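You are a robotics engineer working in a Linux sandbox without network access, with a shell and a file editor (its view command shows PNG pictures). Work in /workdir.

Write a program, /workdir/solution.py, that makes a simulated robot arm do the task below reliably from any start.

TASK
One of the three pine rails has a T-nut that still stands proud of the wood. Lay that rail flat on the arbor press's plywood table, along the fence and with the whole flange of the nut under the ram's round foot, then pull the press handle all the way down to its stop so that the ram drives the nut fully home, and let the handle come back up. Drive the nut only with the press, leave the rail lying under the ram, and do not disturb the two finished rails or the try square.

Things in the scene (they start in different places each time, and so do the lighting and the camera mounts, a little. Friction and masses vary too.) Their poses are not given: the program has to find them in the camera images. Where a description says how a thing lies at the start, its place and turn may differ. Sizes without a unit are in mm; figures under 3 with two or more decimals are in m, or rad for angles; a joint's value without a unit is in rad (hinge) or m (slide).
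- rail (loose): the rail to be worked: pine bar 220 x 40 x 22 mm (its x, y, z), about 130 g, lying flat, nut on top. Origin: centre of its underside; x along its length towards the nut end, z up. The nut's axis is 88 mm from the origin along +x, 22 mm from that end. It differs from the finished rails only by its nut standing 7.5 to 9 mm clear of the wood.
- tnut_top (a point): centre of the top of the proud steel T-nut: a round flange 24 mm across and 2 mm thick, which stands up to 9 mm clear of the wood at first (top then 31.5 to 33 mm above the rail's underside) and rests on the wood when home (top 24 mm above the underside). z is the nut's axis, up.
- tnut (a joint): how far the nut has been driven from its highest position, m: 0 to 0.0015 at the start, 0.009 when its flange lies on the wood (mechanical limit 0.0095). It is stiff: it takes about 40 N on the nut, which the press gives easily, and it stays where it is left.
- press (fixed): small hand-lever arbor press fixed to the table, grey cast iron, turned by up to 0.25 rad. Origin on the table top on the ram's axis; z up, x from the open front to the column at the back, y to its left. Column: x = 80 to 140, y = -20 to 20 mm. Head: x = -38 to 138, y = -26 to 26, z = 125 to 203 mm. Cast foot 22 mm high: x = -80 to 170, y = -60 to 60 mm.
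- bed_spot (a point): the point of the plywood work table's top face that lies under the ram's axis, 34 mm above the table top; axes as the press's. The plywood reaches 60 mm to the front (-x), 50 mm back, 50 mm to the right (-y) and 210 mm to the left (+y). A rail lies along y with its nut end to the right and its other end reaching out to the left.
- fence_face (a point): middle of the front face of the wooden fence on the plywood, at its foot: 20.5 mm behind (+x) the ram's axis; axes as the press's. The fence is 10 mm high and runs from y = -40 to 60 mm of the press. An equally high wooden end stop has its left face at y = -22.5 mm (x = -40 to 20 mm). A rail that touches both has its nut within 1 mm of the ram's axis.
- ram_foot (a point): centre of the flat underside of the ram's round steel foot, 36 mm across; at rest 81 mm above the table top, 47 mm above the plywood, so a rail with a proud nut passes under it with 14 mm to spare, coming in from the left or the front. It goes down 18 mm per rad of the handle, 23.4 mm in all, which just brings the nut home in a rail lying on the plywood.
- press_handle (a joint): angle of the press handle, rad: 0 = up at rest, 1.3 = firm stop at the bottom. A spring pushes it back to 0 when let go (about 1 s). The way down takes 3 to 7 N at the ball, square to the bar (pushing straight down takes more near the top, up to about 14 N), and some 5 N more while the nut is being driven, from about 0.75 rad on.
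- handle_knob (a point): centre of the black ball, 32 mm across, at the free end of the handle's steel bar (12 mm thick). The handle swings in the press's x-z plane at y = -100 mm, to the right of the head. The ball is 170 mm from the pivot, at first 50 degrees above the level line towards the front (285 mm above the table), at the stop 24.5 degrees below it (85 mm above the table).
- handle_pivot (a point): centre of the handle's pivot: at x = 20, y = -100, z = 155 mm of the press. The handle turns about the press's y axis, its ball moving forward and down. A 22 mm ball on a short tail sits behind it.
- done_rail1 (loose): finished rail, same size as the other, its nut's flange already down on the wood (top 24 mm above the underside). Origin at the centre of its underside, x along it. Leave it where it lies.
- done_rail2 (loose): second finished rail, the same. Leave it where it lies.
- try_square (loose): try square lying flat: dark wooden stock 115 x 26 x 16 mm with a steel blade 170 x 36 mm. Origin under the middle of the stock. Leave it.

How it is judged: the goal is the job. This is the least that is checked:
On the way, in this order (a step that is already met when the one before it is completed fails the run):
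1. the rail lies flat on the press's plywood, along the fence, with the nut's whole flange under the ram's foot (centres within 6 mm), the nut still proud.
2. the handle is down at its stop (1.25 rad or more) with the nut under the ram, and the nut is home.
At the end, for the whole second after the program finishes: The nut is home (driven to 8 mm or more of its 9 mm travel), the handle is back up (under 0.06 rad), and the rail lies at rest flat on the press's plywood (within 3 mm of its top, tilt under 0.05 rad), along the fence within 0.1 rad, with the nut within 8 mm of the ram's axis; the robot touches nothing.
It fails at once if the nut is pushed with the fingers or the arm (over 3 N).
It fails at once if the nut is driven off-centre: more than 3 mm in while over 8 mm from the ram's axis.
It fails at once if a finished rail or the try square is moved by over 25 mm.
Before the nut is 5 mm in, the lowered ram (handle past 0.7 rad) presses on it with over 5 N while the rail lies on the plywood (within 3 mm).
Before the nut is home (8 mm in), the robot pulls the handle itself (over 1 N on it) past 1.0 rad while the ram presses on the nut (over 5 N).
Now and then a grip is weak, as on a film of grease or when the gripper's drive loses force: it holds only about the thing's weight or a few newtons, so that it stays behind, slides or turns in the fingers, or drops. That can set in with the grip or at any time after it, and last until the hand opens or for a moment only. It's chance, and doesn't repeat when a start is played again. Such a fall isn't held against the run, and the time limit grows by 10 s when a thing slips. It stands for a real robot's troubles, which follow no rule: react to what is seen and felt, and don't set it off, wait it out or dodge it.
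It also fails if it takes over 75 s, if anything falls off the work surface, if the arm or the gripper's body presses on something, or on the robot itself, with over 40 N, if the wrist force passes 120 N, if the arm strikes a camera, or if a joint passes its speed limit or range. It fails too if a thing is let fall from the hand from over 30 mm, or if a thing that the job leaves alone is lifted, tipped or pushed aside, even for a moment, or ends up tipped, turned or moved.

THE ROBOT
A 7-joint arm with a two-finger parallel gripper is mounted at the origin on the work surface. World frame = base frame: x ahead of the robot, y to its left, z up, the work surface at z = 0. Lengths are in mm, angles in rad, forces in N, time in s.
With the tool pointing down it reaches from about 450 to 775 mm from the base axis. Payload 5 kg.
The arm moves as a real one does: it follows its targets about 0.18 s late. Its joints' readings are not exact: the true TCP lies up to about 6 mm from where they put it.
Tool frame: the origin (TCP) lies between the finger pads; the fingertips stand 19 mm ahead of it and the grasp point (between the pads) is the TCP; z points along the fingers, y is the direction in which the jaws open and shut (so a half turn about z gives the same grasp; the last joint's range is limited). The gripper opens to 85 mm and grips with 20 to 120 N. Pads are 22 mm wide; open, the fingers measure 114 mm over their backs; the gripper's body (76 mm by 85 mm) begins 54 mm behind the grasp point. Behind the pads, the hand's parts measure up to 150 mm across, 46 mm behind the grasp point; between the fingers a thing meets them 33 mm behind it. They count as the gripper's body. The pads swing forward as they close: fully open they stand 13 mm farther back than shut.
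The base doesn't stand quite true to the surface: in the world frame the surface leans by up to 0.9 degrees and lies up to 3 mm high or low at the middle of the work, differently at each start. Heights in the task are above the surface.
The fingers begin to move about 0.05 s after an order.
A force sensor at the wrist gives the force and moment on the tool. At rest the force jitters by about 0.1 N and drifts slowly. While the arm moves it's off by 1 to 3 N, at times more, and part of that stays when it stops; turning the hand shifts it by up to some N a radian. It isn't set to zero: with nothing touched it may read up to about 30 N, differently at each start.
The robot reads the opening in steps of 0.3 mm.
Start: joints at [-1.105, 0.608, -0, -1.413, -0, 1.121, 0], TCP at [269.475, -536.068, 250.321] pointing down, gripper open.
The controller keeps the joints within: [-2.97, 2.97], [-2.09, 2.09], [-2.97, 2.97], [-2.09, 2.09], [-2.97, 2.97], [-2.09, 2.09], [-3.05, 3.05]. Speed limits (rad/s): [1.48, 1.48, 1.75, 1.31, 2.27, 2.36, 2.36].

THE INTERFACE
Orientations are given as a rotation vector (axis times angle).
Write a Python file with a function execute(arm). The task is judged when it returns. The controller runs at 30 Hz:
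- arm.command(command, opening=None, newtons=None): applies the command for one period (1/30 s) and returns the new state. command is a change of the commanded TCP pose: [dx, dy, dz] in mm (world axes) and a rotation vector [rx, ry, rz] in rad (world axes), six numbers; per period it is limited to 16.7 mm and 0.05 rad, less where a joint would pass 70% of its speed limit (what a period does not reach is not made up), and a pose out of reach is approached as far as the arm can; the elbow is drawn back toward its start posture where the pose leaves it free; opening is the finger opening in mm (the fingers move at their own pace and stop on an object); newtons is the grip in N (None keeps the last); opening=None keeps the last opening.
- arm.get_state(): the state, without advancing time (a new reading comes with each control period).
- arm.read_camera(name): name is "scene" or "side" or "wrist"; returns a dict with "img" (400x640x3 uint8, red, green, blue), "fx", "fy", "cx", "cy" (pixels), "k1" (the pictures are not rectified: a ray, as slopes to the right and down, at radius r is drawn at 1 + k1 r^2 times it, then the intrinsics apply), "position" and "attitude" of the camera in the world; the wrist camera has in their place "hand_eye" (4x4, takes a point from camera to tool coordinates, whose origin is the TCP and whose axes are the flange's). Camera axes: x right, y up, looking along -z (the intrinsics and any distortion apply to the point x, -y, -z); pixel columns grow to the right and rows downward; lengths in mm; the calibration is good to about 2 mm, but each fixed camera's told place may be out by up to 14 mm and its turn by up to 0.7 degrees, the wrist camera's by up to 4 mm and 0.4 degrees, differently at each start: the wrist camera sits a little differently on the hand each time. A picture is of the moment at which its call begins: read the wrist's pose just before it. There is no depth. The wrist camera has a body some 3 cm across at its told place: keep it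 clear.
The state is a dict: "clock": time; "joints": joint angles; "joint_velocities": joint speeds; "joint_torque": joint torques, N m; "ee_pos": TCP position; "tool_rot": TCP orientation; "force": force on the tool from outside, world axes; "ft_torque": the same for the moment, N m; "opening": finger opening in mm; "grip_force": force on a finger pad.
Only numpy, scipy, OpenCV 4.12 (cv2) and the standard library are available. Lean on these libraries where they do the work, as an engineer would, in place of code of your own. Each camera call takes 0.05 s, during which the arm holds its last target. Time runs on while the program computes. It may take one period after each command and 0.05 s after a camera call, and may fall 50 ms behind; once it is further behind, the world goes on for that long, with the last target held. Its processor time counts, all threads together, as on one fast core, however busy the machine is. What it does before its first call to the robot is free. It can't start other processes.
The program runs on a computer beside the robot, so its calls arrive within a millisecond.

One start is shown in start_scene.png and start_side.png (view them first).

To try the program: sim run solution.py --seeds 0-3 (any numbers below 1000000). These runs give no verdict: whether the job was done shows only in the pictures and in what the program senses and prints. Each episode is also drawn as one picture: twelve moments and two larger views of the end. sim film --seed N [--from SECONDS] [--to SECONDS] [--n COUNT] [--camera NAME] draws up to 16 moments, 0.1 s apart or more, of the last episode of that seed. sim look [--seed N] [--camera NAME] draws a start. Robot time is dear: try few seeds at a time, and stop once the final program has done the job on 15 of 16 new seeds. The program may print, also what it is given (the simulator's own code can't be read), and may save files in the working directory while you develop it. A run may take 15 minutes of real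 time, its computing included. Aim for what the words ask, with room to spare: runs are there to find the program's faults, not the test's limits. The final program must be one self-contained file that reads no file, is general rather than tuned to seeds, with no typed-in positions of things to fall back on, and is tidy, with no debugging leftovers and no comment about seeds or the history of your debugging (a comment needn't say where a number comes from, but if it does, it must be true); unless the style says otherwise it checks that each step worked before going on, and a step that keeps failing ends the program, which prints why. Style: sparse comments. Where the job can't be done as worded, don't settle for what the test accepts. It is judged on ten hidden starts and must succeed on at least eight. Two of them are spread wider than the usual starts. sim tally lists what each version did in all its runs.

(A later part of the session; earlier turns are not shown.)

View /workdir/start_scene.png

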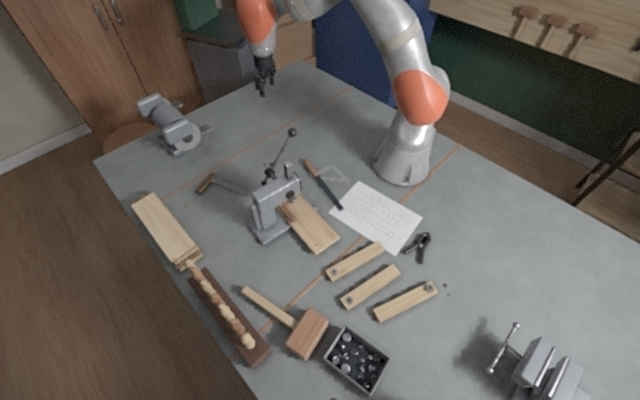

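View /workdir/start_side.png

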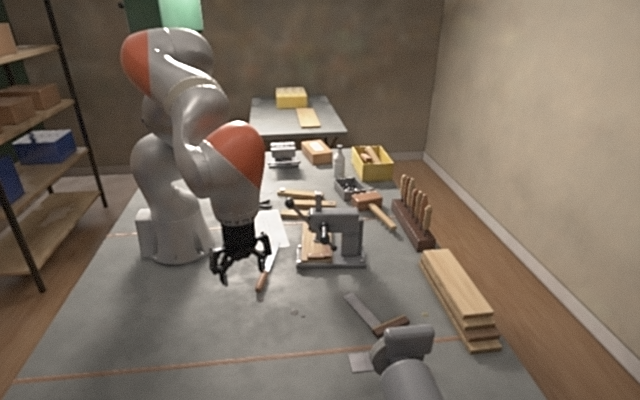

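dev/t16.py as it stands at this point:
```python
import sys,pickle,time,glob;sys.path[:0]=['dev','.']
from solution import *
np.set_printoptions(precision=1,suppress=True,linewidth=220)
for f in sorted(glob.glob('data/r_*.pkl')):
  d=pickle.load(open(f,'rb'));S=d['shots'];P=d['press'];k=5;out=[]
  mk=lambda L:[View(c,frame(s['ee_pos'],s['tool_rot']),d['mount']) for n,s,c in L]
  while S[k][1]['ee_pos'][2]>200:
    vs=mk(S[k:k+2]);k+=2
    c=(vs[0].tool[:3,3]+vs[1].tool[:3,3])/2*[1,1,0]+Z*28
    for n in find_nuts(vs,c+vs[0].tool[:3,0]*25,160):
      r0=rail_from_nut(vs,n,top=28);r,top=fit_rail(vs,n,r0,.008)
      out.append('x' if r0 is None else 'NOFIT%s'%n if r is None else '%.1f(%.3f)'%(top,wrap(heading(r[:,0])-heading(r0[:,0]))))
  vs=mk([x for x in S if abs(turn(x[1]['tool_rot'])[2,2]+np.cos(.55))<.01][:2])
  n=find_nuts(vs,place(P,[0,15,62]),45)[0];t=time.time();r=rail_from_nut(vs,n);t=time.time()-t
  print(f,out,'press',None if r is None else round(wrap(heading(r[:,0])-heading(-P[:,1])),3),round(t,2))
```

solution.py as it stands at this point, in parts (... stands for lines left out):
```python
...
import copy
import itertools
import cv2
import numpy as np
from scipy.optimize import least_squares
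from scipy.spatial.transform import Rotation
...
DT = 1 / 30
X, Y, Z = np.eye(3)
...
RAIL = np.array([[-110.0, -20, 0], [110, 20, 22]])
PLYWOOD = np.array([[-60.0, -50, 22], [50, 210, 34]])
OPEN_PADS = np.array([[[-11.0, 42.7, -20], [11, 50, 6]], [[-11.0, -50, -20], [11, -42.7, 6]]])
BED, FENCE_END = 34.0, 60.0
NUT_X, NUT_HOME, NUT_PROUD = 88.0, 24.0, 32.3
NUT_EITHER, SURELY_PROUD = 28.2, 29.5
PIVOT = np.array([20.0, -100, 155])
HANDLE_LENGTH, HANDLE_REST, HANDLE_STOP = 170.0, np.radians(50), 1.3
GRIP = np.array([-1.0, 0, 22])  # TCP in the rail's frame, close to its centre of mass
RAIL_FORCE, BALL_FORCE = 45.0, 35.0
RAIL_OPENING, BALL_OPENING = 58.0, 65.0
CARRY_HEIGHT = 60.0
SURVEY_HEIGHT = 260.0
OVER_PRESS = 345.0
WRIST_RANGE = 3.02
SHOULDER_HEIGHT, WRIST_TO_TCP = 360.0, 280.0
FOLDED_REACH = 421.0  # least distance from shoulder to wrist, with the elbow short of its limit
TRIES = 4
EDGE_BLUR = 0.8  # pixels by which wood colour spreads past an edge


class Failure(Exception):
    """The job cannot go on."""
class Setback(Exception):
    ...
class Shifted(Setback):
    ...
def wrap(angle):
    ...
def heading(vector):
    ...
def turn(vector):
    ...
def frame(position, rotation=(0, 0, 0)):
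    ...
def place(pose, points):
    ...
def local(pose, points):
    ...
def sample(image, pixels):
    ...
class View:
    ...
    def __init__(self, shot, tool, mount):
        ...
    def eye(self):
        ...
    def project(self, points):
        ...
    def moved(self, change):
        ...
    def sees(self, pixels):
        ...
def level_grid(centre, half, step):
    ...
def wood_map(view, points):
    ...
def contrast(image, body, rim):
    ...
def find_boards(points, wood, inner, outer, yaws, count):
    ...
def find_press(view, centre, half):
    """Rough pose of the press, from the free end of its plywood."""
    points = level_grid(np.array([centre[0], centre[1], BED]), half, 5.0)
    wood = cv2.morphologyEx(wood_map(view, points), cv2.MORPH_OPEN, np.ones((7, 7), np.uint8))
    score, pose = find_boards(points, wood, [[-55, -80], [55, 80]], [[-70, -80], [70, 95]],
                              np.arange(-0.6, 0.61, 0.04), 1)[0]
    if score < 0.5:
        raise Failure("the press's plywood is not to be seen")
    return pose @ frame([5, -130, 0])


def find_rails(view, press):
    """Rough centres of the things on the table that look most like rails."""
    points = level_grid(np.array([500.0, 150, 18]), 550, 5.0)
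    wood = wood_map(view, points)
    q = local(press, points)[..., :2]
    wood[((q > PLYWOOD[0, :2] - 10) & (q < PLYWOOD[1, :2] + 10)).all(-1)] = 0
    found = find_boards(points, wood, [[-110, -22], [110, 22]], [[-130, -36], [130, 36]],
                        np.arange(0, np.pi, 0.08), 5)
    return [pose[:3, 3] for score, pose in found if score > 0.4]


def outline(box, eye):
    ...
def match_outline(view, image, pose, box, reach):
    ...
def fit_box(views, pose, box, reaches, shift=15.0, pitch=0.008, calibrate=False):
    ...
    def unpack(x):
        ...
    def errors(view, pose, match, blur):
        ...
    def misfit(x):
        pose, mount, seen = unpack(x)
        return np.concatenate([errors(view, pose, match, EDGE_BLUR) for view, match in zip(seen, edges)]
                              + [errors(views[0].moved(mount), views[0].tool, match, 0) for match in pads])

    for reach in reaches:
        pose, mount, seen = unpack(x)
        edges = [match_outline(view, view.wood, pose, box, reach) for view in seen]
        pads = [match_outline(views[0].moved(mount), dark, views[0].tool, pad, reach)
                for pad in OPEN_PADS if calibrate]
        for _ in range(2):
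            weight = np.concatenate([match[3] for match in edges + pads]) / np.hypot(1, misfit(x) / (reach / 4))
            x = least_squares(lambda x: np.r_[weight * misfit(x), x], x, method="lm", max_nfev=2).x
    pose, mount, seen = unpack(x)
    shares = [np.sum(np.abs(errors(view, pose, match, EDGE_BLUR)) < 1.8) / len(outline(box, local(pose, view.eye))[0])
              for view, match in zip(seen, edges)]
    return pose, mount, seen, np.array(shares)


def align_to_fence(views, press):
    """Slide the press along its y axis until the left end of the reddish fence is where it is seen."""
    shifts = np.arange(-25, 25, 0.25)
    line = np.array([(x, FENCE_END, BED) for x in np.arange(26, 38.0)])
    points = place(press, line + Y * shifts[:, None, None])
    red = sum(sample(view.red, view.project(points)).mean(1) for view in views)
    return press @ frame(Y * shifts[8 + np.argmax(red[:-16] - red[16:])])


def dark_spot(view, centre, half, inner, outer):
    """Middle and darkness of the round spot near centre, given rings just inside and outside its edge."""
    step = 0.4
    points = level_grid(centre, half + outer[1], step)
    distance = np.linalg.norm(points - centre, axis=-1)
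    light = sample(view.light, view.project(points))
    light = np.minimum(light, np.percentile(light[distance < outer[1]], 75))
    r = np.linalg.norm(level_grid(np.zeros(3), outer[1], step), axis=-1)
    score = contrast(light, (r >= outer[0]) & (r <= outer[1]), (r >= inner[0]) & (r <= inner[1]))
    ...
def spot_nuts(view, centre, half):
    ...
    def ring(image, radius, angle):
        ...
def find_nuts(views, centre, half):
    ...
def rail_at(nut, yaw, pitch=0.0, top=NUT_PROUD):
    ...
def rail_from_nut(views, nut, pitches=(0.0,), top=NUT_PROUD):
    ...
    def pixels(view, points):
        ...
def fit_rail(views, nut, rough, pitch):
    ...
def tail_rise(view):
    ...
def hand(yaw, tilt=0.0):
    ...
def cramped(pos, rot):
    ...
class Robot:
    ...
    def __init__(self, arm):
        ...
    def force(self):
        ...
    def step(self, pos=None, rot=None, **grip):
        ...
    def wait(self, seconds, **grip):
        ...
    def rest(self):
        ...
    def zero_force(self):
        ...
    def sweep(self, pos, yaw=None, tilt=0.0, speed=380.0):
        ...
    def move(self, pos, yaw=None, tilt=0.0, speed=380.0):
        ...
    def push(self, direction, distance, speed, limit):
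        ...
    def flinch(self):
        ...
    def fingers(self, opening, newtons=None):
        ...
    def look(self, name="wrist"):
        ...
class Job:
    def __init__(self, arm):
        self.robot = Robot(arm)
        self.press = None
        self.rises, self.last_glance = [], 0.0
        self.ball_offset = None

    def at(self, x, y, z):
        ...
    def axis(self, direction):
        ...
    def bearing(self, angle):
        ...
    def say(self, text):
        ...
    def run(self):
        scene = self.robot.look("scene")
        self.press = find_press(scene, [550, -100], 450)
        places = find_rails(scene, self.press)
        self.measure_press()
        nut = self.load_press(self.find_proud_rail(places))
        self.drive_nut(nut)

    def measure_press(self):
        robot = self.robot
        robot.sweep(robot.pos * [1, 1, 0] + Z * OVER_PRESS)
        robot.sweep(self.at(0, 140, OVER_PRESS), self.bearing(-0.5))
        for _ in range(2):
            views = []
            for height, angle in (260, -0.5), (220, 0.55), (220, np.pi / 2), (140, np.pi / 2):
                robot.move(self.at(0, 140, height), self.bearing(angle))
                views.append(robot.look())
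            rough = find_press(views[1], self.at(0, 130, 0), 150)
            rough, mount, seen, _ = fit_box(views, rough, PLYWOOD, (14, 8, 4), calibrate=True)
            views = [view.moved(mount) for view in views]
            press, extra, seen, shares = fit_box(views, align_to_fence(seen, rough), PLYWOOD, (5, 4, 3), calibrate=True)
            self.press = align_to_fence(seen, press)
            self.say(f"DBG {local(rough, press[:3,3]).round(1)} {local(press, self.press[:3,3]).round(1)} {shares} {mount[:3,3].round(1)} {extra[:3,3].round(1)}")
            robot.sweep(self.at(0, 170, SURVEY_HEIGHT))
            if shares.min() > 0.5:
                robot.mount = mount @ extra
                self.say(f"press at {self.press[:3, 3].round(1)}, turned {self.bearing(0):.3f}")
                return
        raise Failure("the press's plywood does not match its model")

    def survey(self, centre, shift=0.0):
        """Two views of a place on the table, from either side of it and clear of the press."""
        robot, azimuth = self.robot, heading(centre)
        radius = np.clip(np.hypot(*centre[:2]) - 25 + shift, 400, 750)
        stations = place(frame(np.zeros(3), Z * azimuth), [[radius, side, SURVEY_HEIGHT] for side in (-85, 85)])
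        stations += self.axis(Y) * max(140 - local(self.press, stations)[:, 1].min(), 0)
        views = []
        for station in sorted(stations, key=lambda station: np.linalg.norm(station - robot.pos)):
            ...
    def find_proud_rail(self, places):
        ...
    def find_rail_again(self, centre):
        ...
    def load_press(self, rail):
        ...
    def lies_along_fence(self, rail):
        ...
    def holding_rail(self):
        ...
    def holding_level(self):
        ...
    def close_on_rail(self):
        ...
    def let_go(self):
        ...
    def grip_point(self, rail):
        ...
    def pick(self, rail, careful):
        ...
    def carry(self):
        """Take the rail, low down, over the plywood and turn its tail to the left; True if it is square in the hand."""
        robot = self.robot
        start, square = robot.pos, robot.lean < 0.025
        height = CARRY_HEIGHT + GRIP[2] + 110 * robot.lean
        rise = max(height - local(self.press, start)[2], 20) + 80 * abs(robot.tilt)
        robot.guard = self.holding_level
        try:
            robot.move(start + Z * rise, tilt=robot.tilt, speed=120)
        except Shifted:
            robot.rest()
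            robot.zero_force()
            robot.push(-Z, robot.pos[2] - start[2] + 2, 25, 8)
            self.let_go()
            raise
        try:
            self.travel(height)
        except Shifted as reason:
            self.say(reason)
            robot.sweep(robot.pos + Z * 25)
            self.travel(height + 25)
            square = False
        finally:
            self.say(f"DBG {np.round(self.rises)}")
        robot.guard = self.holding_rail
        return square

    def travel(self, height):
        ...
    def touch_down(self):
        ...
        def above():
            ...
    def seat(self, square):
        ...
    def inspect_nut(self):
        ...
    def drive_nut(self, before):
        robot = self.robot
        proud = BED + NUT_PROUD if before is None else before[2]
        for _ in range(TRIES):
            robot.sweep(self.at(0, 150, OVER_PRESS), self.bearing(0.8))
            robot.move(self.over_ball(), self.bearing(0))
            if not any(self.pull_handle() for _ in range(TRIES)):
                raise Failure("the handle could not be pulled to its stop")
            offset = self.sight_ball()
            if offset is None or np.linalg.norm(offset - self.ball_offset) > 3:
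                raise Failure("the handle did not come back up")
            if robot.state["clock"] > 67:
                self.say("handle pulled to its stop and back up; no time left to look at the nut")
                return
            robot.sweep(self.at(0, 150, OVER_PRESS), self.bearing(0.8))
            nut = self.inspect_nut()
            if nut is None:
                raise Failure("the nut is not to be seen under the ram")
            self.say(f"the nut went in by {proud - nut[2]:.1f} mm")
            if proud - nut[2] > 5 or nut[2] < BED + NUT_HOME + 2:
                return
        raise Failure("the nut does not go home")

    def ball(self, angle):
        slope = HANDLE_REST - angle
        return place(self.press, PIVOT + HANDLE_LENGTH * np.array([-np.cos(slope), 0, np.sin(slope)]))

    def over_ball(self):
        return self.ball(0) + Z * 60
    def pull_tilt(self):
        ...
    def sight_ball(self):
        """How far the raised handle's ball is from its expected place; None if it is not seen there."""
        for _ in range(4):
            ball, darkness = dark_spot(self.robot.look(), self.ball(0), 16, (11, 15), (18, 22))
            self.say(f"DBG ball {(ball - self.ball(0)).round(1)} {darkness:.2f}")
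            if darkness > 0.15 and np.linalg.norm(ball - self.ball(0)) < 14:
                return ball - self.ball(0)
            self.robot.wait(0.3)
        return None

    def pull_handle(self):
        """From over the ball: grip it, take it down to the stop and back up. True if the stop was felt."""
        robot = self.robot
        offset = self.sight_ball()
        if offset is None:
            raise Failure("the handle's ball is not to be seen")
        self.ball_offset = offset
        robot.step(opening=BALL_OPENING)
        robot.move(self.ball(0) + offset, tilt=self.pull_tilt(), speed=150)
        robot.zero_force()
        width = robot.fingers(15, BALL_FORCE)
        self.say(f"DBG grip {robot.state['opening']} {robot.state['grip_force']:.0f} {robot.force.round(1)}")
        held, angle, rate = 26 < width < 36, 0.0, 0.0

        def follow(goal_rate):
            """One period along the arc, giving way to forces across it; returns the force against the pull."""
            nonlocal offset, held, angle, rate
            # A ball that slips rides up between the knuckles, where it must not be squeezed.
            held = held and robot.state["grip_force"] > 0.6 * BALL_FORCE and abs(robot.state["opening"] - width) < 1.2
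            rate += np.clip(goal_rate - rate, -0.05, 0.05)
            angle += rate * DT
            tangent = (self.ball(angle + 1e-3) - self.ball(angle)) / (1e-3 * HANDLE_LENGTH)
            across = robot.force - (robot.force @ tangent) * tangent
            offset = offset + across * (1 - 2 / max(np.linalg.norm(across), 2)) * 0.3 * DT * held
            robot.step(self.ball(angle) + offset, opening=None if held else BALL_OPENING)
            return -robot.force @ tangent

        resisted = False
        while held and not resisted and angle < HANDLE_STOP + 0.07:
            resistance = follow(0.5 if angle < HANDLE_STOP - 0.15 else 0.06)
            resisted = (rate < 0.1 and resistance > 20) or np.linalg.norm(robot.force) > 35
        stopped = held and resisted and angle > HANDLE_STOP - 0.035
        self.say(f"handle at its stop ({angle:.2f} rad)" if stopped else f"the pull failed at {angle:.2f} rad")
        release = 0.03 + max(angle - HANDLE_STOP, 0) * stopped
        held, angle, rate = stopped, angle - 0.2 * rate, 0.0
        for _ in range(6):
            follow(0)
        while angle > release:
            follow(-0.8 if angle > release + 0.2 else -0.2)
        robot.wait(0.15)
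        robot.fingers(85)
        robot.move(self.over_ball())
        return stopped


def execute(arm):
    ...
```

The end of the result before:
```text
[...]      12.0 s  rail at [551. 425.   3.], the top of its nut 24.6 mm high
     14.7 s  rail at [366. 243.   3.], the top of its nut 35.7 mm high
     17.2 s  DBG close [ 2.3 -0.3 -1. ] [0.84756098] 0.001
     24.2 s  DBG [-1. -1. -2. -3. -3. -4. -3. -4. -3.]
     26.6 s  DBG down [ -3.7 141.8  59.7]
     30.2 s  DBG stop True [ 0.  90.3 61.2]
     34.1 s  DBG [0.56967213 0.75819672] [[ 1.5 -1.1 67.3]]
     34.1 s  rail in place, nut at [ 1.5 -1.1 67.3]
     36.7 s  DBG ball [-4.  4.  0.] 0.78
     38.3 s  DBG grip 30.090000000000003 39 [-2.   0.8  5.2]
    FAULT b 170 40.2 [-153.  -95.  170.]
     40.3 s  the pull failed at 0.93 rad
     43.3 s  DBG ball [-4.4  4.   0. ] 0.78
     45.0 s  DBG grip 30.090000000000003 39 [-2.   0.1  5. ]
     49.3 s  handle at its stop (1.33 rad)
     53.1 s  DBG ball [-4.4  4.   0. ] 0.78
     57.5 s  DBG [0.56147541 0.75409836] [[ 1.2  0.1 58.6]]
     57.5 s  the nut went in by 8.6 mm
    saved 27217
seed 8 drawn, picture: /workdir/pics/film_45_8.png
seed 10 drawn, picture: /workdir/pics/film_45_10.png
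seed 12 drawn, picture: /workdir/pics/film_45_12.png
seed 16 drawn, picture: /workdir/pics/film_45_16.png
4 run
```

```bash
cd /workdir; cp solution.py dev/v_dbg.py; python3 - <<'E'
exec(open('dev/ed.py').read())
sub('''        finally:
            self.say(f"DBG {np.round(self.rises)}")
''','')
s=''.join(l for l in s.splitlines(True) if 'DBG' not in l)
sub('find_press(scene, [550, -100], 450)','find_press(scene, *WORK_AREA)')
sub('level_grid(np.array([500.0, 150, 18]), 550, 5.0)','level_grid(WORK_AREA[0] + Z * 18, WORK_AREA[1], 5.0)')
sub('level_grid(np.array([centre[0], centre[1], BED]), half, 5.0)','level_grid(centre + Z * BED, half, 5.0)')
sub('TRIES = 4\n','WORK_AREA = X * 550, 600  # centre and half width of the search in the scene picture\nTRIES = 4\n')
between('''        for _ in range(TRIES):
            robot.sweep(self.at(0, 150, OVER_PRESS)''','''    def ball(self''','''        for _ in range(2):
            robot.sweep(self.at(0, 150, OVER_PRESS), self.bearing(0.8))
            robot.move(self.over_ball(), self.bearing(0))
            raised = self.sight_ball()
            for _ in range(TRIES):
                stopped = self.pull_handle(raised)
                if np.linalg.norm(self.sight_ball() - raised) > 3:
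                    raise Failure("the handle did not come back up")
                if stopped:
                    break
            else:
                raise Failure("the handle could not be pulled to its stop")
            if robot.state["clock"] > TIME_LIMIT - 8:
                self.say("the handle is back up; there is no time left to look at the nut")
                return
            robot.sweep(self.at(0, 150, OVER_PRESS), self.bearing(0.8))
            nut = self.inspect_nut()
            if nut is None:
                raise Failure("the nut is not to be seen under the ram")
            self.say(f"the nut went in by {proud - nut[2]:.1f} mm, its top is at {nut.round(1)}")
            if proud - nut[2] > 5 or nut[2] < BED + NUT_HOME + 2:
                return
            if robot.state["clock"] > TIME_LIMIT - 17:
                break
        raise Failure("the nut is not home")

''')
sub('TRIES = 4\n','TRIES, TIME_LIMIT = 4, 75.0\n')
sub('''from its expected place; None if it is not seen there."""''','''from its expected place."""''')
sub('''            self.robot.wait(0.3)
        return None''','''            self.robot.wait(0.3)
        raise Failure("the handle's ball is not to be seen in its raised place")''')
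sub('def pull_handle(self):','def pull_handle(self, offset):')
between('''        offset = self.sight_ball()
        if offset is None:''','''        robot.step(opening=BALL_OPENING)''','')
sub('        self.ball_offset = None\n','')
save()
E
cat solution.py; python3 -m pyflakes solution.py; awk 'length>120' solution.py
python3 - <<'E'
import sys,pickle,glob;sys.path[:0]=['.']
from solution import *
for f in sorted(glob.glob('data/r_*.pkl')):
  d=pickle.load(open(f,'rb'));n,s,c=d['shots'][0];v=View(c,np.eye(4),np.eye(4));P=find_press(v,*WORK_AREA)
  print(local(d['press'],P[:3,3]).round(),[p[:2].tolist() for p in find_rails(v,P)])
E
```

```bash
cd /workdir; (sed 's/^FOLDED_REACH = 421.0/FOLDED_REACH = 470.0/' dev/v_dbg.py; cat dev/harness.py) > dev/run.py; sim run dev/run.py --seeds 10
```

```text
"""Lay the rail with the proud T-nut in the arbor press and drive the nut home."""
import copy
import itertools

import cv2
import numpy as np
from scipy.optimize import least_squares
from scipy.spatial.transform import Rotation

cv2.setNumThreads(1)

DT = 1 / 30
X, Y, Z = np.eye(3)

# Boxes as (low corner, high corner), in the rail's, the press's and the tool's frame.
RAIL = np.array([[-110.0, -20, 0], [110, 20, 22]])
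PLYWOOD = np.array([[-60.0, -50, 22], [50, 210, 34]])
OPEN_PADS = np.array([[[-11.0, 42.7, -20], [11, 50, 6]], [[-11.0, -50, -20], [11, -42.7, 6]]])

BED, FENCE_END = 34.0, 60.0
NUT_X, NUT_HOME, NUT_PROUD = 88.0, 24.0, 32.3
NUT_EITHER, SURELY_PROUD = 28.2, 29.5
PIVOT = np.array([20.0, -100, 155])
HANDLE_LENGTH, HANDLE_REST, HANDLE_STOP = 170.0, np.radians(50), 1.3

GRIP = np.array([-1.0, 0, 22])  # TCP in the rail's frame, close to its centre of mass
RAIL_FORCE, BALL_FORCE = 45.0, 35.0
RAIL_OPENING, BALL_OPENING = 58.0, 65.0
CARRY_HEIGHT = 60.0
SURVEY_HEIGHT = 260.0
OVER_PRESS = 345.0
WRIST_RANGE = 3.02
SHOULDER_HEIGHT, WRIST_TO_TCP = 360.0, 280.0
FOLDED_REACH = 421.0  # least distance from shoulder to wrist, with the elbow short of its limit
WORK_AREA = X * 550, 600  # centre and half width of the search in the scene picture
TRIES, TIME_LIMIT = 4, 75.0
EDGE_BLUR = 0.8  # pixels by which wood colour spreads past an edge


class Failure(Exception):
    """The job cannot go on."""


class Setback(Exception):
    """A step went wrong and may be tried again."""


class Shifted(Setback):
    """The rail is still held, but has moved in the fingers."""


def wrap(angle):
    return (angle + np.pi) % (2 * np.pi) - np.pi


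def heading(vector):
    return np.arctan2(vector[1], vector[0])


def turn(vector):
    return Rotation.from_rotvec(vector).as_matrix()


def frame(position, rotation=(0, 0, 0)):
    pose = np.eye(4)
    pose[:3, :3], pose[:3, 3] = turn(rotation), position
    return pose


def place(pose, points):
    return np.asarray(points) @ pose[:3, :3].T + pose[:3, 3]


def local(pose, points):
    return (np.asarray(points) - pose[:3, 3]) @ pose[:3, :3]


def sample(image, pixels):
    flat = pixels.reshape(len(pixels), -1, 2).astype(np.float32)
    values = cv2.remap(image, flat, None, cv2.INTER_LINEAR, borderMode=cv2.BORDER_REPLICATE)
    return values.reshape(pixels.shape[:-1])


class View:
    """A picture, as log brightness, woodiness and redness, with the camera's pose."""

    def __init__(self, shot, tool, mount):
        rgb = cv2.GaussianBlur(shot["img"].astype(np.float32), (0, 0), 0.7)
        red, green, blue = cv2.split(rgb)
        self.light = np.log(red + green + blue + 30)
        self.wood = (red - blue) / (red + blue + 30)
        self.wood -= np.percentile(self.wood[::4, ::4], 25)
        self.red = (red - green) / (red + green + 30)
        self.focal = np.array([shot["fx"], shot["fy"]])
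        self.centre = np.array([shot["cx"], shot["cy"]])
        self.k1 = shot["k1"]
        self.tool = tool
        if "hand_eye" in shot:
            self.pose = tool @ shot["hand_eye"] @ mount
        else:
            self.pose = frame(shot["position"], shot["attitude"])

    @property
    def eye(self):
        return self.pose[:3, 3]

    def project(self, points):
        q = local(self.pose, points)
        slope = q[..., :2] * [1, -1] / np.maximum(-q[..., 2:], 1.0)
        r2 = np.minimum(slope[..., :1] ** 2 + slope[..., 1:] ** 2, 4.0)
        return slope * (1 + self.k1 * r2) * self.focal + self.centre

    def moved(self, change):
        view = copy.copy(self)
        view.pose = self.pose @ change
        return view

    def sees(self, pixels):
        return ((pixels > 4) & (pixels < np.array(self.wood.shape[::-1]) - 5)).all(-1)


def level_grid(centre, half, step):
    return centre + np.dstack(np.mgrid[-half:half + step:step, -half:half + step:step, 0:1][..., 0])


def wood_map(view, points):
    pixels = view.project(points)
    wood = np.clip((sample(view.wood, pixels) - 0.04) / 0.08, 0, 1) * view.sees(pixels)
    return wood.astype(np.float32)


def contrast(image, body, rim):
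    return cv2.filter2D(image, -1, (body / body.sum() - rim / rim.sum()).astype(np.float32))


def find_boards(points, wood, inner, outer, yaws, count):
    """Best places for a wooden rectangle with no wood round it, as (score, pose)."""
    step = points[1, 0, 0] - points[0, 0, 0]
    half = int(np.hypot(*np.abs(outer).max(0)) / step) + 1
    grid = np.dstack(np.mgrid[-half:half + 1, -half:half + 1]) * step
    scores = []
    for yaw in yaws:
        q = grid @ turn(Z * yaw)[:2, :2]
        body, whole = (((q >= low) & (q <= high)).all(-1) for low, high in (inner, outer))
        scores.append(contrast(wood, body, whole & ~body))
    score, which = np.max(scores, 0), np.argmax(scores, 0)
    radius = np.hypot(points[..., 0], points[..., 1])
    score[(radius < 330) | (radius > 830)] = -1
    found = []
    for _ in range(count):
        best = np.unravel_index(score.argmax(), score.shape)
        pose = frame(points[best] * [1, 1, 0], Z * yaws[which[best]])
        found.append((score[best], pose))
        q = local(pose, points)[..., :2]
        score[((q >= outer[0]) & (q <= outer[1])).all(-1)] = -1
    return found


def find_press(view, centre, half):
    """Rough pose of the press, from the free end of its plywood."""
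    points = level_grid(centre + Z * BED, half, 5.0)
    wood = cv2.morphologyEx(wood_map(view, points), cv2.MORPH_OPEN, np.ones((7, 7), np.uint8))
    score, pose = find_boards(points, wood, [[-55, -80], [55, 80]], [[-70, -80], [70, 95]],
                              np.arange(-0.6, 0.61, 0.04), 1)[0]
    if score < 0.5:
        raise Failure("the press's plywood is not to be seen")
    return pose @ frame([5, -130, 0])


def find_rails(view, press):
    """Rough centres of the things on the table that look most like rails."""
    points = level_grid(WORK_AREA[0] + Z * 18, WORK_AREA[1], 5.0)
    wood = wood_map(view, points)
    q = local(press, points)[..., :2]
    wood[((q > PLYWOOD[0, :2] - 10) & (q < PLYWOOD[1, :2] + 10)).all(-1)] = 0
    found = find_boards(points, wood, [[-110, -22], [110, 22]], [[-130, -36], [130, 36]],
                        np.arange(0, np.pi, 0.08), 5)
    return [pose[:3, 3] for score, pose in found if score > 0.4]


def outline(box, eye):
    """Points on the silhouette of a box seen from eye, their edges' directions, and their weights."""
    points, along, weights = [], [], []
    for axis, i, j in itertools.product(range(3), (0, 1), (0, 1)):
        a, b = (axis + 1) % 3, (axis + 2) % 3
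        if ((eye[a] > box[i, a]) == i) != ((eye[b] > box[j, b]) == j):
            span = np.arange(box[0, axis] + 4, box[1, axis] - 3, 3.0)
            edge = np.zeros((len(span), 3))
            edge[:, axis], edge[:, a], edge[:, b] = span, box[i, a], box[j, b]
            points.append(edge)
            along += [np.eye(3)[axis]] * len(span)
            weights += [0.2 if axis == 2 else min(np.sqrt(10 / len(span)), 1)] * len(span)
    return np.vstack(points), np.array(along), np.array(weights)


def match_outline(view, image, pose, box, reach):
    """Where the image first falls off near each silhouette point: points, pixels, outward normals, weights."""
    points, along, weights = outline(box, local(pose, view.eye))
    pixels = view.project(place(pose, points))
    normal = (view.project(place(pose, points + along)) - pixels)[:, ::-1] * [1, -1]
    normal /= np.linalg.norm(normal, axis=1, keepdims=True) + 1e-9
    outward = pixels - view.project(place(pose, box.mean(0)))
    normal *= np.sign((normal * outward).sum(1))[:, None]
    offsets = np.arange(-reach - 1.5, reach + 1.6, 0.25)
    profile = np.minimum.accumulate(sample(image, pixels[:, None] + normal[:, None] * offsets[:, None]), 1)
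    fall = profile[:, :-12] - profile[:, 12:]
    peak = fall.max(1, keepdims=True)
    near = np.abs(np.arange(fall.shape[1]) - fall.argmax(1)[:, None]) <= 6
    share = (np.maximum(fall - 0.6 * peak, 0) + 1e-9) * near
    shift = share @ offsets[6:-6] / share.sum(1)
    good = (peak[:, 0] > 0.045) & (np.abs(shift) < reach - 0.7) & view.sees(pixels)
    return points[good], (pixels + normal * shift[:, None])[good], normal[good], weights[good]


def fit_box(views, pose, box, reaches, shift=15.0, pitch=0.008, calibrate=False):
    """Fit a wooden box to its outline; with calibrate, also the camera's mount, aided by the open pads.

    Each view may be aimed a little off. Returns the pose, the mount's correction, the corrected views
    and, per view, the share of the outline that matches.
    """
    spread = np.r_[[shift] * 3, min(pitch, 0.03), pitch, 0.2, [0.002] * 2 * len(views),
                   [3, 3, 3, 0.004, 0.004, 0.004] * calibrate]
    start, x = pose, np.zeros(len(spread))
    dark = -np.median([view.light for view in views], 0) if calibrate else None

    def unpack(x):
        x = x * spread
        mount = frame(x[-6:-3], x[-3:]) if calibrate else np.eye(4)
        aims = x[6:6 + 2 * len(views)].reshape(-1, 2)
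        seen = [view.moved(mount @ frame(np.zeros(3), [*aim, 0])) for view, aim in zip(views, aims)]
        return start @ frame(x[:3], x[3:6]), mount, seen

    def errors(view, pose, match, blur):
        points, pixels, normal, _ = match
        return ((view.project(place(pose, points)) - pixels) * normal).sum(1) + blur

    def misfit(x):
        pose, mount, seen = unpack(x)
        return np.concatenate([errors(view, pose, match, EDGE_BLUR) for view, match in zip(seen, edges)]
                              + [errors(views[0].moved(mount), views[0].tool, match, 0) for match in pads])

    for reach in reaches:
        pose, mount, seen = unpack(x)
        edges = [match_outline(view, view.wood, pose, box, reach) for view in seen]
        pads = [match_outline(views[0].moved(mount), dark, views[0].tool, pad, reach)
                for pad in OPEN_PADS if calibrate]
        for _ in range(2):
            weight = np.concatenate([match[3] for match in edges + pads]) / np.hypot(1, misfit(x) / (reach / 4))
            x = least_squares(lambda x: np.r_[weight * misfit(x), x], x, method="lm", max_nfev=2).x
    pose, mount, seen = unpack(x)
    shares = [np.sum(np.abs(errors(view, pose, match, EDGE_BLUR)) < 1.8) / len(outline(box, local(pose, view.eye))[0])
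              for view, match in zip(seen, edges)]
    return pose, mount, seen, np.array(shares)


def align_to_fence(views, press):
    """Slide the press along its y axis until the left end of the reddish fence is where it is seen."""
    shifts = np.arange(-25, 25, 0.25)
    line = np.array([(x, FENCE_END, BED) for x in np.arange(26, 38.0)])
    points = place(press, line + Y * shifts[:, None, None])
    red = sum(sample(view.red, view.project(points)).mean(1) for view in views)
    return press @ frame(Y * shifts[8 + np.argmax(red[:-16] - red[16:])])


def dark_spot(view, centre, half, inner, outer):
    """Middle and darkness of the round spot near centre, given rings just inside and outside its edge."""
    step = 0.4
    points = level_grid(centre, half + outer[1], step)
    distance = np.linalg.norm(points - centre, axis=-1)
    light = sample(view.light, view.project(points))
    light = np.minimum(light, np.percentile(light[distance < outer[1]], 75))
    r = np.linalg.norm(level_grid(np.zeros(3), outer[1], step), axis=-1)
    score = contrast(light, (r >= outer[0]) & (r <= outer[1]), (r >= inner[0]) & (r <= inner[1]))
    score[distance > half] = -1
    best = np.unravel_index(score.argmax(), score.shape)
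    return points[best], score[best]


def spot_nuts(view, centre, half):
    """Rays to the things that have a nut's dark hole and a flange's rim round it."""
    step, margin = 1.25, 13
    points = level_grid(centre, half + margin * step, step)
    pixels = view.project(points)
    light, wood = sample(view.light, pixels), sample(view.wood, pixels)
    size = len(points) - 2 * margin

    def ring(image, radius, angle):
        i, j = margin + np.rint(radius / step * np.array([np.cos(angle), np.sin(angle)])).astype(int)
        return image[i:i + size, j:j + size]

    hole = rim = 0
    for angle in np.arange(16) * np.pi / 8:
        hole += np.minimum(ring(light, 7.5, angle) - ring(light, 2, angle), 0.15) / 0.15 / 16
        edge = (np.abs(ring(light, 15, angle) - ring(light, 9.5, angle))
                + 3 * (ring(wood, 15, angle) - ring(wood, 9.5, angle)))
        rim += np.clip(edge, 0, 0.25) / 0.25 / 16
    score = np.minimum(hole, rim) * ring(view.sees(pixels), 0, 0)
    points, rays = ring(points, 0, 0), []
    while len(rays) < 12 and score.max() > 0.72:
        i, j = np.unravel_index(score.argmax(), score.shape)
        ray = dark_spot(view, points[i, j], 4, (0, 4), (5, 7.6))[0] - view.eye
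        rays.append((score[i, j], ray / np.linalg.norm(ray)))
        score[max(i - 14, 0):i + 15, max(j - 14, 0):j + 15] = 0
    return rays


def find_nuts(views, centre, half):
    """Tops of the nuts that both views show, the clearest first."""
    nuts = []
    for (score_a, a), (score_b, b) in itertools.product(*(spot_nuts(view, centre, half) for view in views)):
        s, t = np.linalg.lstsq(np.c_[a, -b], views[1].eye - views[0].eye, rcond=None)[0]
        p, q = views[0].eye + s * a, views[1].eye + t * b
        if np.linalg.norm(p - q) < 4 and abs(p[2] - centre[2]) < 50 and score_a + score_b > 1.7:
            nuts.append((score_a + score_b, (p + q) / 2))
    return [nut for _, nut in sorted(nuts, key=lambda nut: -nut[0])]


def rail_at(nut, yaw, pitch=0.0, top=NUT_PROUD):
    return frame(nut, Z * yaw) @ frame(np.zeros(3), Y * pitch) @ frame([-NUT_X, 0, -top])


def rail_from_nut(views, nut, pitches=(0.0,), top=NUT_PROUD):
    """Rough pose of the rail under a nut: of the all-wooden strips that start there, the one with the best edges."""
    yaws = np.arange(0, 2 * np.pi, 0.02)
    spins = np.array([frame(nut, Z * yaw) for yaw in yaws])
    poses = np.concatenate([spins @ rail_at(np.zeros(3), 0, pitch, top) for pitch in pitches])

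    def pixels(view, points):
        world = np.einsum("kij,nj->kni", poses[:, :3, :3], points.reshape(-1, 3)) + poses[:, None, :3, 3]
        return view.project(world).reshape(len(poses), *points.shape[:-1], 2)

    xs = np.linspace(-102, 68, 18)
    face = np.array([(x, y, 22) for x in xs for y in (-14, -5, 5, 14)])
    wooden = np.mean([np.clip(sample(view.wood, pixels(view, face)) / 0.1, 0, 1).mean(1) for view in views], 0)
    keep = wooden > 0.88 * wooden.max()
    poses, score = poses[keep], wooden[keep]
    edges = np.array([[[[(x, side * y, z) for y in (15, 17.5, 20, 22.5, 25)] for x in xs]
                       for z in (0, 22)] for side in (-1, 1)])
    for view in views:
        across = pixels(view, edges)
        light, wood = (sample(image, across).reshape(-1, 2, 2, 3, 6, 5).mean(4) for image in (view.light, view.wood))
        fall = np.abs(light[..., :-2] - light[..., 2:]) + 3 * np.maximum(wood[..., :-2] - wood[..., 2:], 0)
< truncated lines 343-561 >
...t is not None:
                return best
        raise Failure("no rail with a proud nut was found")

    def find_rail_again(self, centre):
        """Look for the rail round where it was lost; it may lie on the plywood or lean on something."""
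        robot = self.robot
        robot.step(opening=85)
        clear = self.axis(Y) * max(140 - local(self.press, robot.pos)[1], 0)
        robot.sweep(robot.pos + Z * 50 + clear, tilt=robot.tilt)
        for shift in 0, -60, 60:
            views = self.survey(centre, shift)
            nuts = find_nuts(views, centre * [1, 1, 0] + Z * 48, 200)
            for nut in sorted(nuts, key=lambda nut: -nut[2]):
                x, y, z = local(self.press, nut)
                near_bed = abs(x) < 170 and 0 < y < 330 and z > 50
                flat = near_bed and abs(z - BED - NUT_PROUD) < 5
                rough = rail_from_nut(views, nut, [0.0] if flat else np.arange(-4, 5) * 0.08)
                rail, top = fit_rail(views, nut, rough, 0.008 if flat else 0.1)
                if rail is not None and top > SURELY_PROUD:
                    return rail
                if rough is not None and near_bed:
                    return rough
        raise Failure("the rail was not found lying nut up")

    def load_press(self, rail):
        """Get the rail under the ram; returns where its nut is seen, in the press's frame."""
        for attempt in range(TRIES):
            try:
                self.pick(rail, careful=attempt > 0)
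                square = self.lies_along_fence(rail) or self.carry()
                felt = self.seat(square)
            except Setback as reason:
                self.say(reason)
                rail = self.find_rail_again(np.array(self.robot.state["ee_pos"]))
                continue
            nut = self.inspect_nut()
            if nut is None and felt:
                return None
            if nut is None:
                self.say("the nut is not under the ram")
                rail = self.find_rail_again(self.at(0, 130, 0))
            elif np.hypot(*nut[:2]) < (6 if felt else 2.5):
                self.say(f"rail in place, nut at {nut.round(1)}")
                return nut
            else:
                self.say(f"the nut is off the ram's axis, at {nut.round(1)}")
                rail = self.press @ rail_at([nut[0], nut[1], BED + NUT_PROUD], -np.pi / 2)
        raise Failure("the rail could not be laid under the ram")

    def lies_along_fence(self, rail):
        x, y, z = local(self.press, rail[:3, 3])
        return -30 < x < 15 and y < 190 and abs(z - BED) < 6 and -rail[:3, 0] @ self.axis(Y) > np.cos(0.2)

    def holding_rail(self):
        if self.robot.state["opening"] < 36:
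            self.robot.guard = None
            self.robot.flinch()
            raise Setback("the rail slipped out of the fingers")

    def holding_level(self):
        self.holding_rail()
        if self.robot.state["clock"] > self.last_glance + 0.35:
            self.last_glance = self.robot.state["clock"]
            rise = tail_rise(self.robot.look())
            if rise is not None:
                self.rises.append(rise)
                if len(self.rises) > 2 and np.abs(np.array(self.rises[-2:]) - self.rises[0]).min() > 8:
                    self.robot.guard = self.holding_rail
                    raise Shifted("the rail moved in the fingers")

    def close_on_rail(self):
        if not 36 < self.robot.fingers(25, RAIL_FORCE) < 44:
            raise Setback("the fingers did not close on the rail")
        self.robot.guard = self.holding_rail

    def let_go(self):
        self.robot.guard = None
        self.robot.fingers(RAIL_OPENING)

    def grip_point(self, rail):
        grip = place(rail, GRIP)
        if self.lies_along_fence(rail):
            grip += self.axis(Y) * max(NUT_X - GRIP[0] - local(self.press, grip)[1], 0)
        return grip

    def pick(self, rail, careful):
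        robot = self.robot
        grip, up = self.grip_point(rail), rail[:3, 2]
        yaw, tilt = heading(-rail[:, 0]), np.arcsin(rail[2, 0])
        if abs(tilt) < 0.06:
            tilt, up = 0.0, Z
        robot.step(opening=RAIL_OPENING + 6 * careful)
        robot.sweep(grip + up * 90 + self.axis(Y) * max(130 - local(self.press, grip)[1], 0), yaw, tilt)
        robot.move(grip + up * 45, yaw, tilt, speed=200)
        close, _, _, shares = fit_box([robot.look()], rail, RAIL, (8, 4, 3), shift=3.0)
        if shares[0] > 0.5:
            grip, yaw = self.grip_point(close), heading(-close[:, 0])
        robot.move(grip + up * 24, yaw, tilt, speed=150)
        robot.zero_force()
        if robot.push(-up, 24, 15 if careful else 40, 6):
            if (robot.pos - grip) @ up > 9:
                raise Setback("the fingers met something beside the rail")
            robot.push(up, 5, 40, 20)
        self.close_on_rail()
        self.rises = [tail_rise(robot.look()) or 0.0]

    def carry(self):
        """Take the rail, low down, over the plywood and turn its tail to the left; True if it is square in the hand."""
        robot = self.robot
        start, square = robot.pos, robot.lean < 0.025
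        height = CARRY_HEIGHT + GRIP[2] + 110 * robot.lean
        rise = max(height - local(self.press, start)[2], 20) + 80 * abs(robot.tilt)
        robot.guard = self.holding_level
        try:
            robot.move(start + Z * rise, tilt=robot.tilt, speed=120)
        except Shifted:
            robot.rest()
            robot.zero_force()
            robot.push(-Z, robot.pos[2] - start[2] + 2, 25, 8)
            self.let_go()
            raise
        try:
            self.travel(height)
        except Shifted as reason:
            self.say(reason)
            robot.sweep(robot.pos + Z * 25)
            self.travel(height + 25)
            square = False
        robot.guard = self.holding_rail
        return square

    def travel(self, height):
        robot, spot = self.robot, self.at(-5, 172, height)
        inward = np.hypot(*spot[:2]) / np.hypot(*robot.pos[:2])
        if inward < 0.88:
            robot.sweep(robot.pos * [inward, inward, 1])
        robot.sweep(spot, speed=300)
        robot.sweep(spot, self.bearing(np.pi / 2))

    def touch_down(self):
        """Lower the rail until it meets the plywood; returns how much sooner than expected it did."""
        robot = self.robot

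        def above():
            return local(self.press, robot.pos)[2] - BED - GRIP[2]

        robot.zero_force()
        if not (above() > 8 and robot.push(-Z, above() - 6, 25, 8)):
            robot.push(-Z, above() + 5, 8, 3)
        return above()

    def seat(self, square):
        """Lower the rail to the plywood, slide it to the fence and the end stop, let go; True if both were felt."""
        robot = self.robot
        level, seated = BED + GRIP[2], NUT_X - GRIP[0]
        _, y, z = local(self.press, robot.pos)
        y = np.clip(y, seated + 8, 142 if square else 160)
        robot.move(self.at(-4, y, max(z, level + 5)), self.bearing(np.pi / 2), speed=150)
        if self.touch_down() > 6 or not square:
            self.say("taking a fresh grip on the plywood")
            self.let_go()
            robot.zero_force()
            robot.push(-Z, max(local(self.press, robot.pos)[2] - level, 0.1), 25, 6)
            self.close_on_rail()
        robot.step(robot.pos + Z * 1.5)
        robot.wait(0.15)
        if robot.push(-self.axis(Y), y - seated - 7, 40, 6):
            robot.push(self.axis(Y), 30, 60, 20)
            self.let_go()
            raise Setback("the rail caught on the way in")
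        robot.zero_force()
        fence = robot.push(self.axis(X), 9, 7, 3)
        robot.step(robot.pos - self.axis(X) * 0.5)
        robot.wait(0.2)
        stop = robot.push(-self.axis(Y), 16, 8, 3)
        x, y, _ = local(self.press, robot.pos)
        robot.step(robot.pos + self.axis(Y) * 0.3 - Z)
        self.let_go()
        robot.sweep(robot.pos + Z * 45 + self.axis(Y) * 10)
        return fence and stop and abs(x) < 4.5 and y < seated + 6.5

    def inspect_nut(self):
        """Top of the nut near the ram in the press's frame, seen from the left; None if it is not there."""
        robot = self.robot
        robot.step(opening=85)
        views = []
        for angle in 1.72, 1.17:
            robot.move(self.at(125 * np.cos(angle), 125 * np.sin(angle), 140), self.bearing(angle), 0.55)
            views.append(robot.look())
        press, _, seen, shares = fit_box(views, self.press, PLYWOOD, (6, 3), shift=3.0, pitch=0.003)
        if shares.min() < 0.35:
            press, seen = self.press, views
        nuts = [local(press, nut) for nut in find_nuts(seen, self.at(0, 15, BED + 28), 45)]
        return next((nut for nut in nuts if 52 < nut[2] < 74), None)

    def drive_nut(self, before):
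        robot = self.robot
        proud = BED + NUT_PROUD if before is None else before[2]
        for _ in range(2):
            robot.sweep(self.at(0, 150, OVER_PRESS), self.bearing(0.8))
            robot.move(self.over_ball(), self.bearing(0))
            raised = self.sight_ball()
            for _ in range(TRIES):
                stopped = self.pull_handle(raised)
                if np.linalg.norm(self.sight_ball() - raised) > 3:
                    raise Failure("the handle did not come back up")
                if stopped:
                    break
            else:
                raise Failure("the handle could not be pulled to its stop")
            if robot.state["clock"] > TIME_LIMIT - 8:
                self.say("the handle is back up; there is no time left to look at the nut")
                return
            robot.sweep(self.at(0, 150, OVER_PRESS), self.bearing(0.8))
            nut = self.inspect_nut()
            if nut is None:
                raise Failure("the nut is not to be seen under the ram")
            self.say(f"the nut went in by {proud - nut[2]:.1f} mm, its top is at {nut.round(1)}")
            if proud - nut[2] > 5 or nut[2] < BED + NUT_HOME + 2:
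                return
            if robot.state["clock"] > TIME_LIMIT - 17:
                break
        raise Failure("the nut is not home")

    def ball(self, angle):
        slope = HANDLE_REST - angle
        return place(self.press, PIVOT + HANDLE_LENGTH * np.array([-np.cos(slope), 0, np.sin(slope)]))

    def over_ball(self):
        return self.ball(0) + Z * 60

    def pull_tilt(self):
        """The least lean of the hand towards the press with which the arm can follow the whole arc."""
        arc = [self.ball(angle) for angle in np.linspace(0, HANDLE_STOP + 0.07, 15)]
        for tilt in np.arange(0, 0.4, 0.02):
            if not any(cramped(point, hand(self.bearing(0), tilt)) for point in arc):
                return tilt
        raise Failure("the handle is too near the base to be pulled")

    def sight_ball(self):
        """How far the raised handle's ball is from its expected place."""
        for _ in range(4):
            ball, darkness = dark_spot(self.robot.look(), self.ball(0), 16, (11, 15), (18, 22))
            if darkness > 0.15 and np.linalg.norm(ball - self.ball(0)) < 14:
                return ball - self.ball(0)
            self.robot.wait(0.3)
        raise Failure("the handle's ball is not to be seen in its raised place")

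    def pull_handle(self, offset):
        """From over the ball: grip it, take it down to the stop and back up. True if the stop was felt."""
        robot = self.robot
        robot.step(opening=BALL_OPENING)
        robot.move(self.ball(0) + offset, tilt=self.pull_tilt(), speed=150)
        robot.zero_force()
        width = robot.fingers(15, BALL_FORCE)
        held, angle, rate = 26 < width < 36, 0.0, 0.0

        def follow(goal_rate):
            """One period along the arc, giving way to forces across it; returns the force against the pull."""
            nonlocal offset, held, angle, rate
            # A ball that slips rides up between the knuckles, where it must not be squeezed.
            held = held and robot.state["grip_force"] > 0.6 * BALL_FORCE and abs(robot.state["opening"] - width) < 1.2
            rate += np.clip(goal_rate - rate, -0.05, 0.05)
            angle += rate * DT
            tangent = (self.ball(angle + 1e-3) - self.ball(angle)) / (1e-3 * HANDLE_LENGTH)
            across = robot.force - (robot.force @ tangent) * tangent
            offset = offset + across * (1 - 2 / max(np.linalg.norm(across), 2)) * 0.3 * DT * held
            robot.step(self.ball(angle) + offset, opening=None if held else BALL_OPENING)
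            return -robot.force @ tangent

        resisted = False
        while held and not resisted and angle < HANDLE_STOP + 0.07:
            resistance = follow(0.5 if angle < HANDLE_STOP - 0.15 else 0.06)
            resisted = (rate < 0.1 and resistance > 20) or np.linalg.norm(robot.force) > 35
        stopped = held and resisted and angle > HANDLE_STOP - 0.035
        self.say(f"handle at its stop ({angle:.2f} rad)" if stopped else f"the pull failed at {angle:.2f} rad")
        release = 0.03 + max(angle - HANDLE_STOP, 0) * stopped
        held, angle, rate = stopped, angle - 0.2 * rate, 0.0
        for _ in range(6):
            follow(0)
        while angle > release:
            follow(-0.8 if angle > release + 0.2 else -0.2)
        robot.wait(0.15)
        robot.fingers(85)
        robot.move(self.over_ball())
        return stopped


def execute(arm):
    try:
        Job(arm).run()
    except Failure as reason:
        print(f"Stopped: {reason}")
[-5. 20.  1.] [[340.0, 235.0], [510.0, 330.0], [495.0, 170.0], [775.0, 70.0]]
[11. 30. -2.] [[555.0, 205.0], [460.0, 375.0], [515.0, 60.0], [800.0, 110.0], [715.0, 240.0]]
[ 5. 26.  1.] [[530.0, 215.0], [505.0, 410.0], [630.0, 80.0], [790.0, 190.0]]
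[16. 16.  0.] [[485.0, 295.0], [385.0, 420.0], [365.0, 495.0], [790.0, 80.0]]
[ 8. 23. -2.] [[510.0, 440.0], [530.0, 250.0], [565.0, 160.0], [780.0, 150.0]]
[-2. 22.  1.] [[520.0, 360.0], [425.0, 285.0], [525.0, 200.0], [790.0, 110.0]]
[9. 5. 2.] [[530.0, 425.0], [410.0, 180.0], [570.0, 190.0], [800.0, 110.0]]
[-3.  9. -2.] [[485.0, 425.0], [530.0, 340.0], [475.0, 235.0], [805.0, 105.0]]
[ 7. 30.  3.] [[645.0, 440.0], [515.0, 290.0], [525.0, 135.0], [740.0, 60.0]]
[-1.  6.  5.] [[530.0, 440.0], [460.0, 290.0], [515.0, 140.0], [800.0, 75.0], [580.0, -525.0]]
[22. 14.  4.] [[480.0, 290.0], [650.0, 430.0], [585.0, 75.0], [780.0, 65.0]]
[17. 14.  1.] [[460.0, 435.0], [475.0, 310.0], [510.0, 165.0], [795.0, 115.0]]
[ 9. 15. -0.] [[500.0, 415.0], [525.0, 305.0], [535.0, 135.0], [800.0, 90.0]]
[-1. 19.  1.] [[560.0, 440.0], [540.0, 340.0], [370.0, 265.0], [785.0, 140.0]]
[-3. 18.  4.] [[535.0, 415.0], [435.0, 260.0], [610.0, 260.0], [810.0, 100.0]]
[-4. 10. -1.] [[485.0, 415.0], [440.0, 110.0], [580.0, 190.0], [805.0, 105.0]]
[16. 23.  4.] [[515.0, 425.0], [515.0, 260.0], [405.0, 75.0], [815.0, 110.0]]
[ 3. 15.  5.] [[435.0, 265.0], [480.0, 430.0], [570.0, 155.0], [810.0, 180.0]]
[15.  7.  1.] [[510.0, 325.0], [580.0, 530.0], [545.0, 155.0]]
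```

```text
seed 10: ran (54.08 s, 0.88 s of it while the program computed)
  peaks (forces smoothed over 0.04 s; joint_speed as a share of its limit): {'wrist_N': 26.15, 'joint_speed': 0.67}
  printed:
      8.2 s  DBG [-0.3 -0.  -0.8] [-0.  -0.7 -0. ] [0.74180328 0.81147541 0.84836066 0.66393443] [2.5 1.7 1.3] [-0.3 -0.7 -0.3]
      9.2 s  press at [ 512.2 -123.8   -1.7], turned 0.070
     12.0 s  rail at [533. 325.   3.], the top of its nut 23.6 mm high
     12.0 s  rail at [551. 425.   3.], the top of its nut 24.5 mm high
     14.7 s  rail at [366. 243.   3.], the top of its nut 35.6 mm high
     17.2 s  DBG close [ 2.1 -0.4 -1. ] [0.83536585] 0.001
     24.3 s  DBG [-1. -1. -2. -3. -3. -3. -3. -4. -4. -4.]
     27.2 s  DBG down [ -3.6 159.7  58.4]
     27.2 s  taking a fresh grip on the plywood
     30.9 s  DBG fence True [ 0.3 95.7 57.5]
     32.1 s  DBG stop True [-0.2 90.5 57.5]
     36.0 s  DBG [0.56557377 0.75819672] [[ 1.5 -0.4 67.8]
     [ 1.   3.3 58.2]]
     36.0 s  rail in place, nut at [ 1.5 -0.4 67.8]
     38.5 s  DBG ball [-4.4  4.4  0. ] 0.78
     40.2 s  DBG grip 30.090000000000003 39 [-0.8 -5.   4.4]
     44.5 s  handle at its stop (1.33 rad)
     48.3 s  DBG ball [-4.4  4.   0. ] 0.78
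     52.7 s  DBG [0.56967213 0.74590164] [[ 1.2  0.1 58.7]]
     52.7 s  the nut went in by 9.1 mm
    saved 27217
seed 10 drawn, picture: /workdir/pics/film_46_10.png
1 run
```

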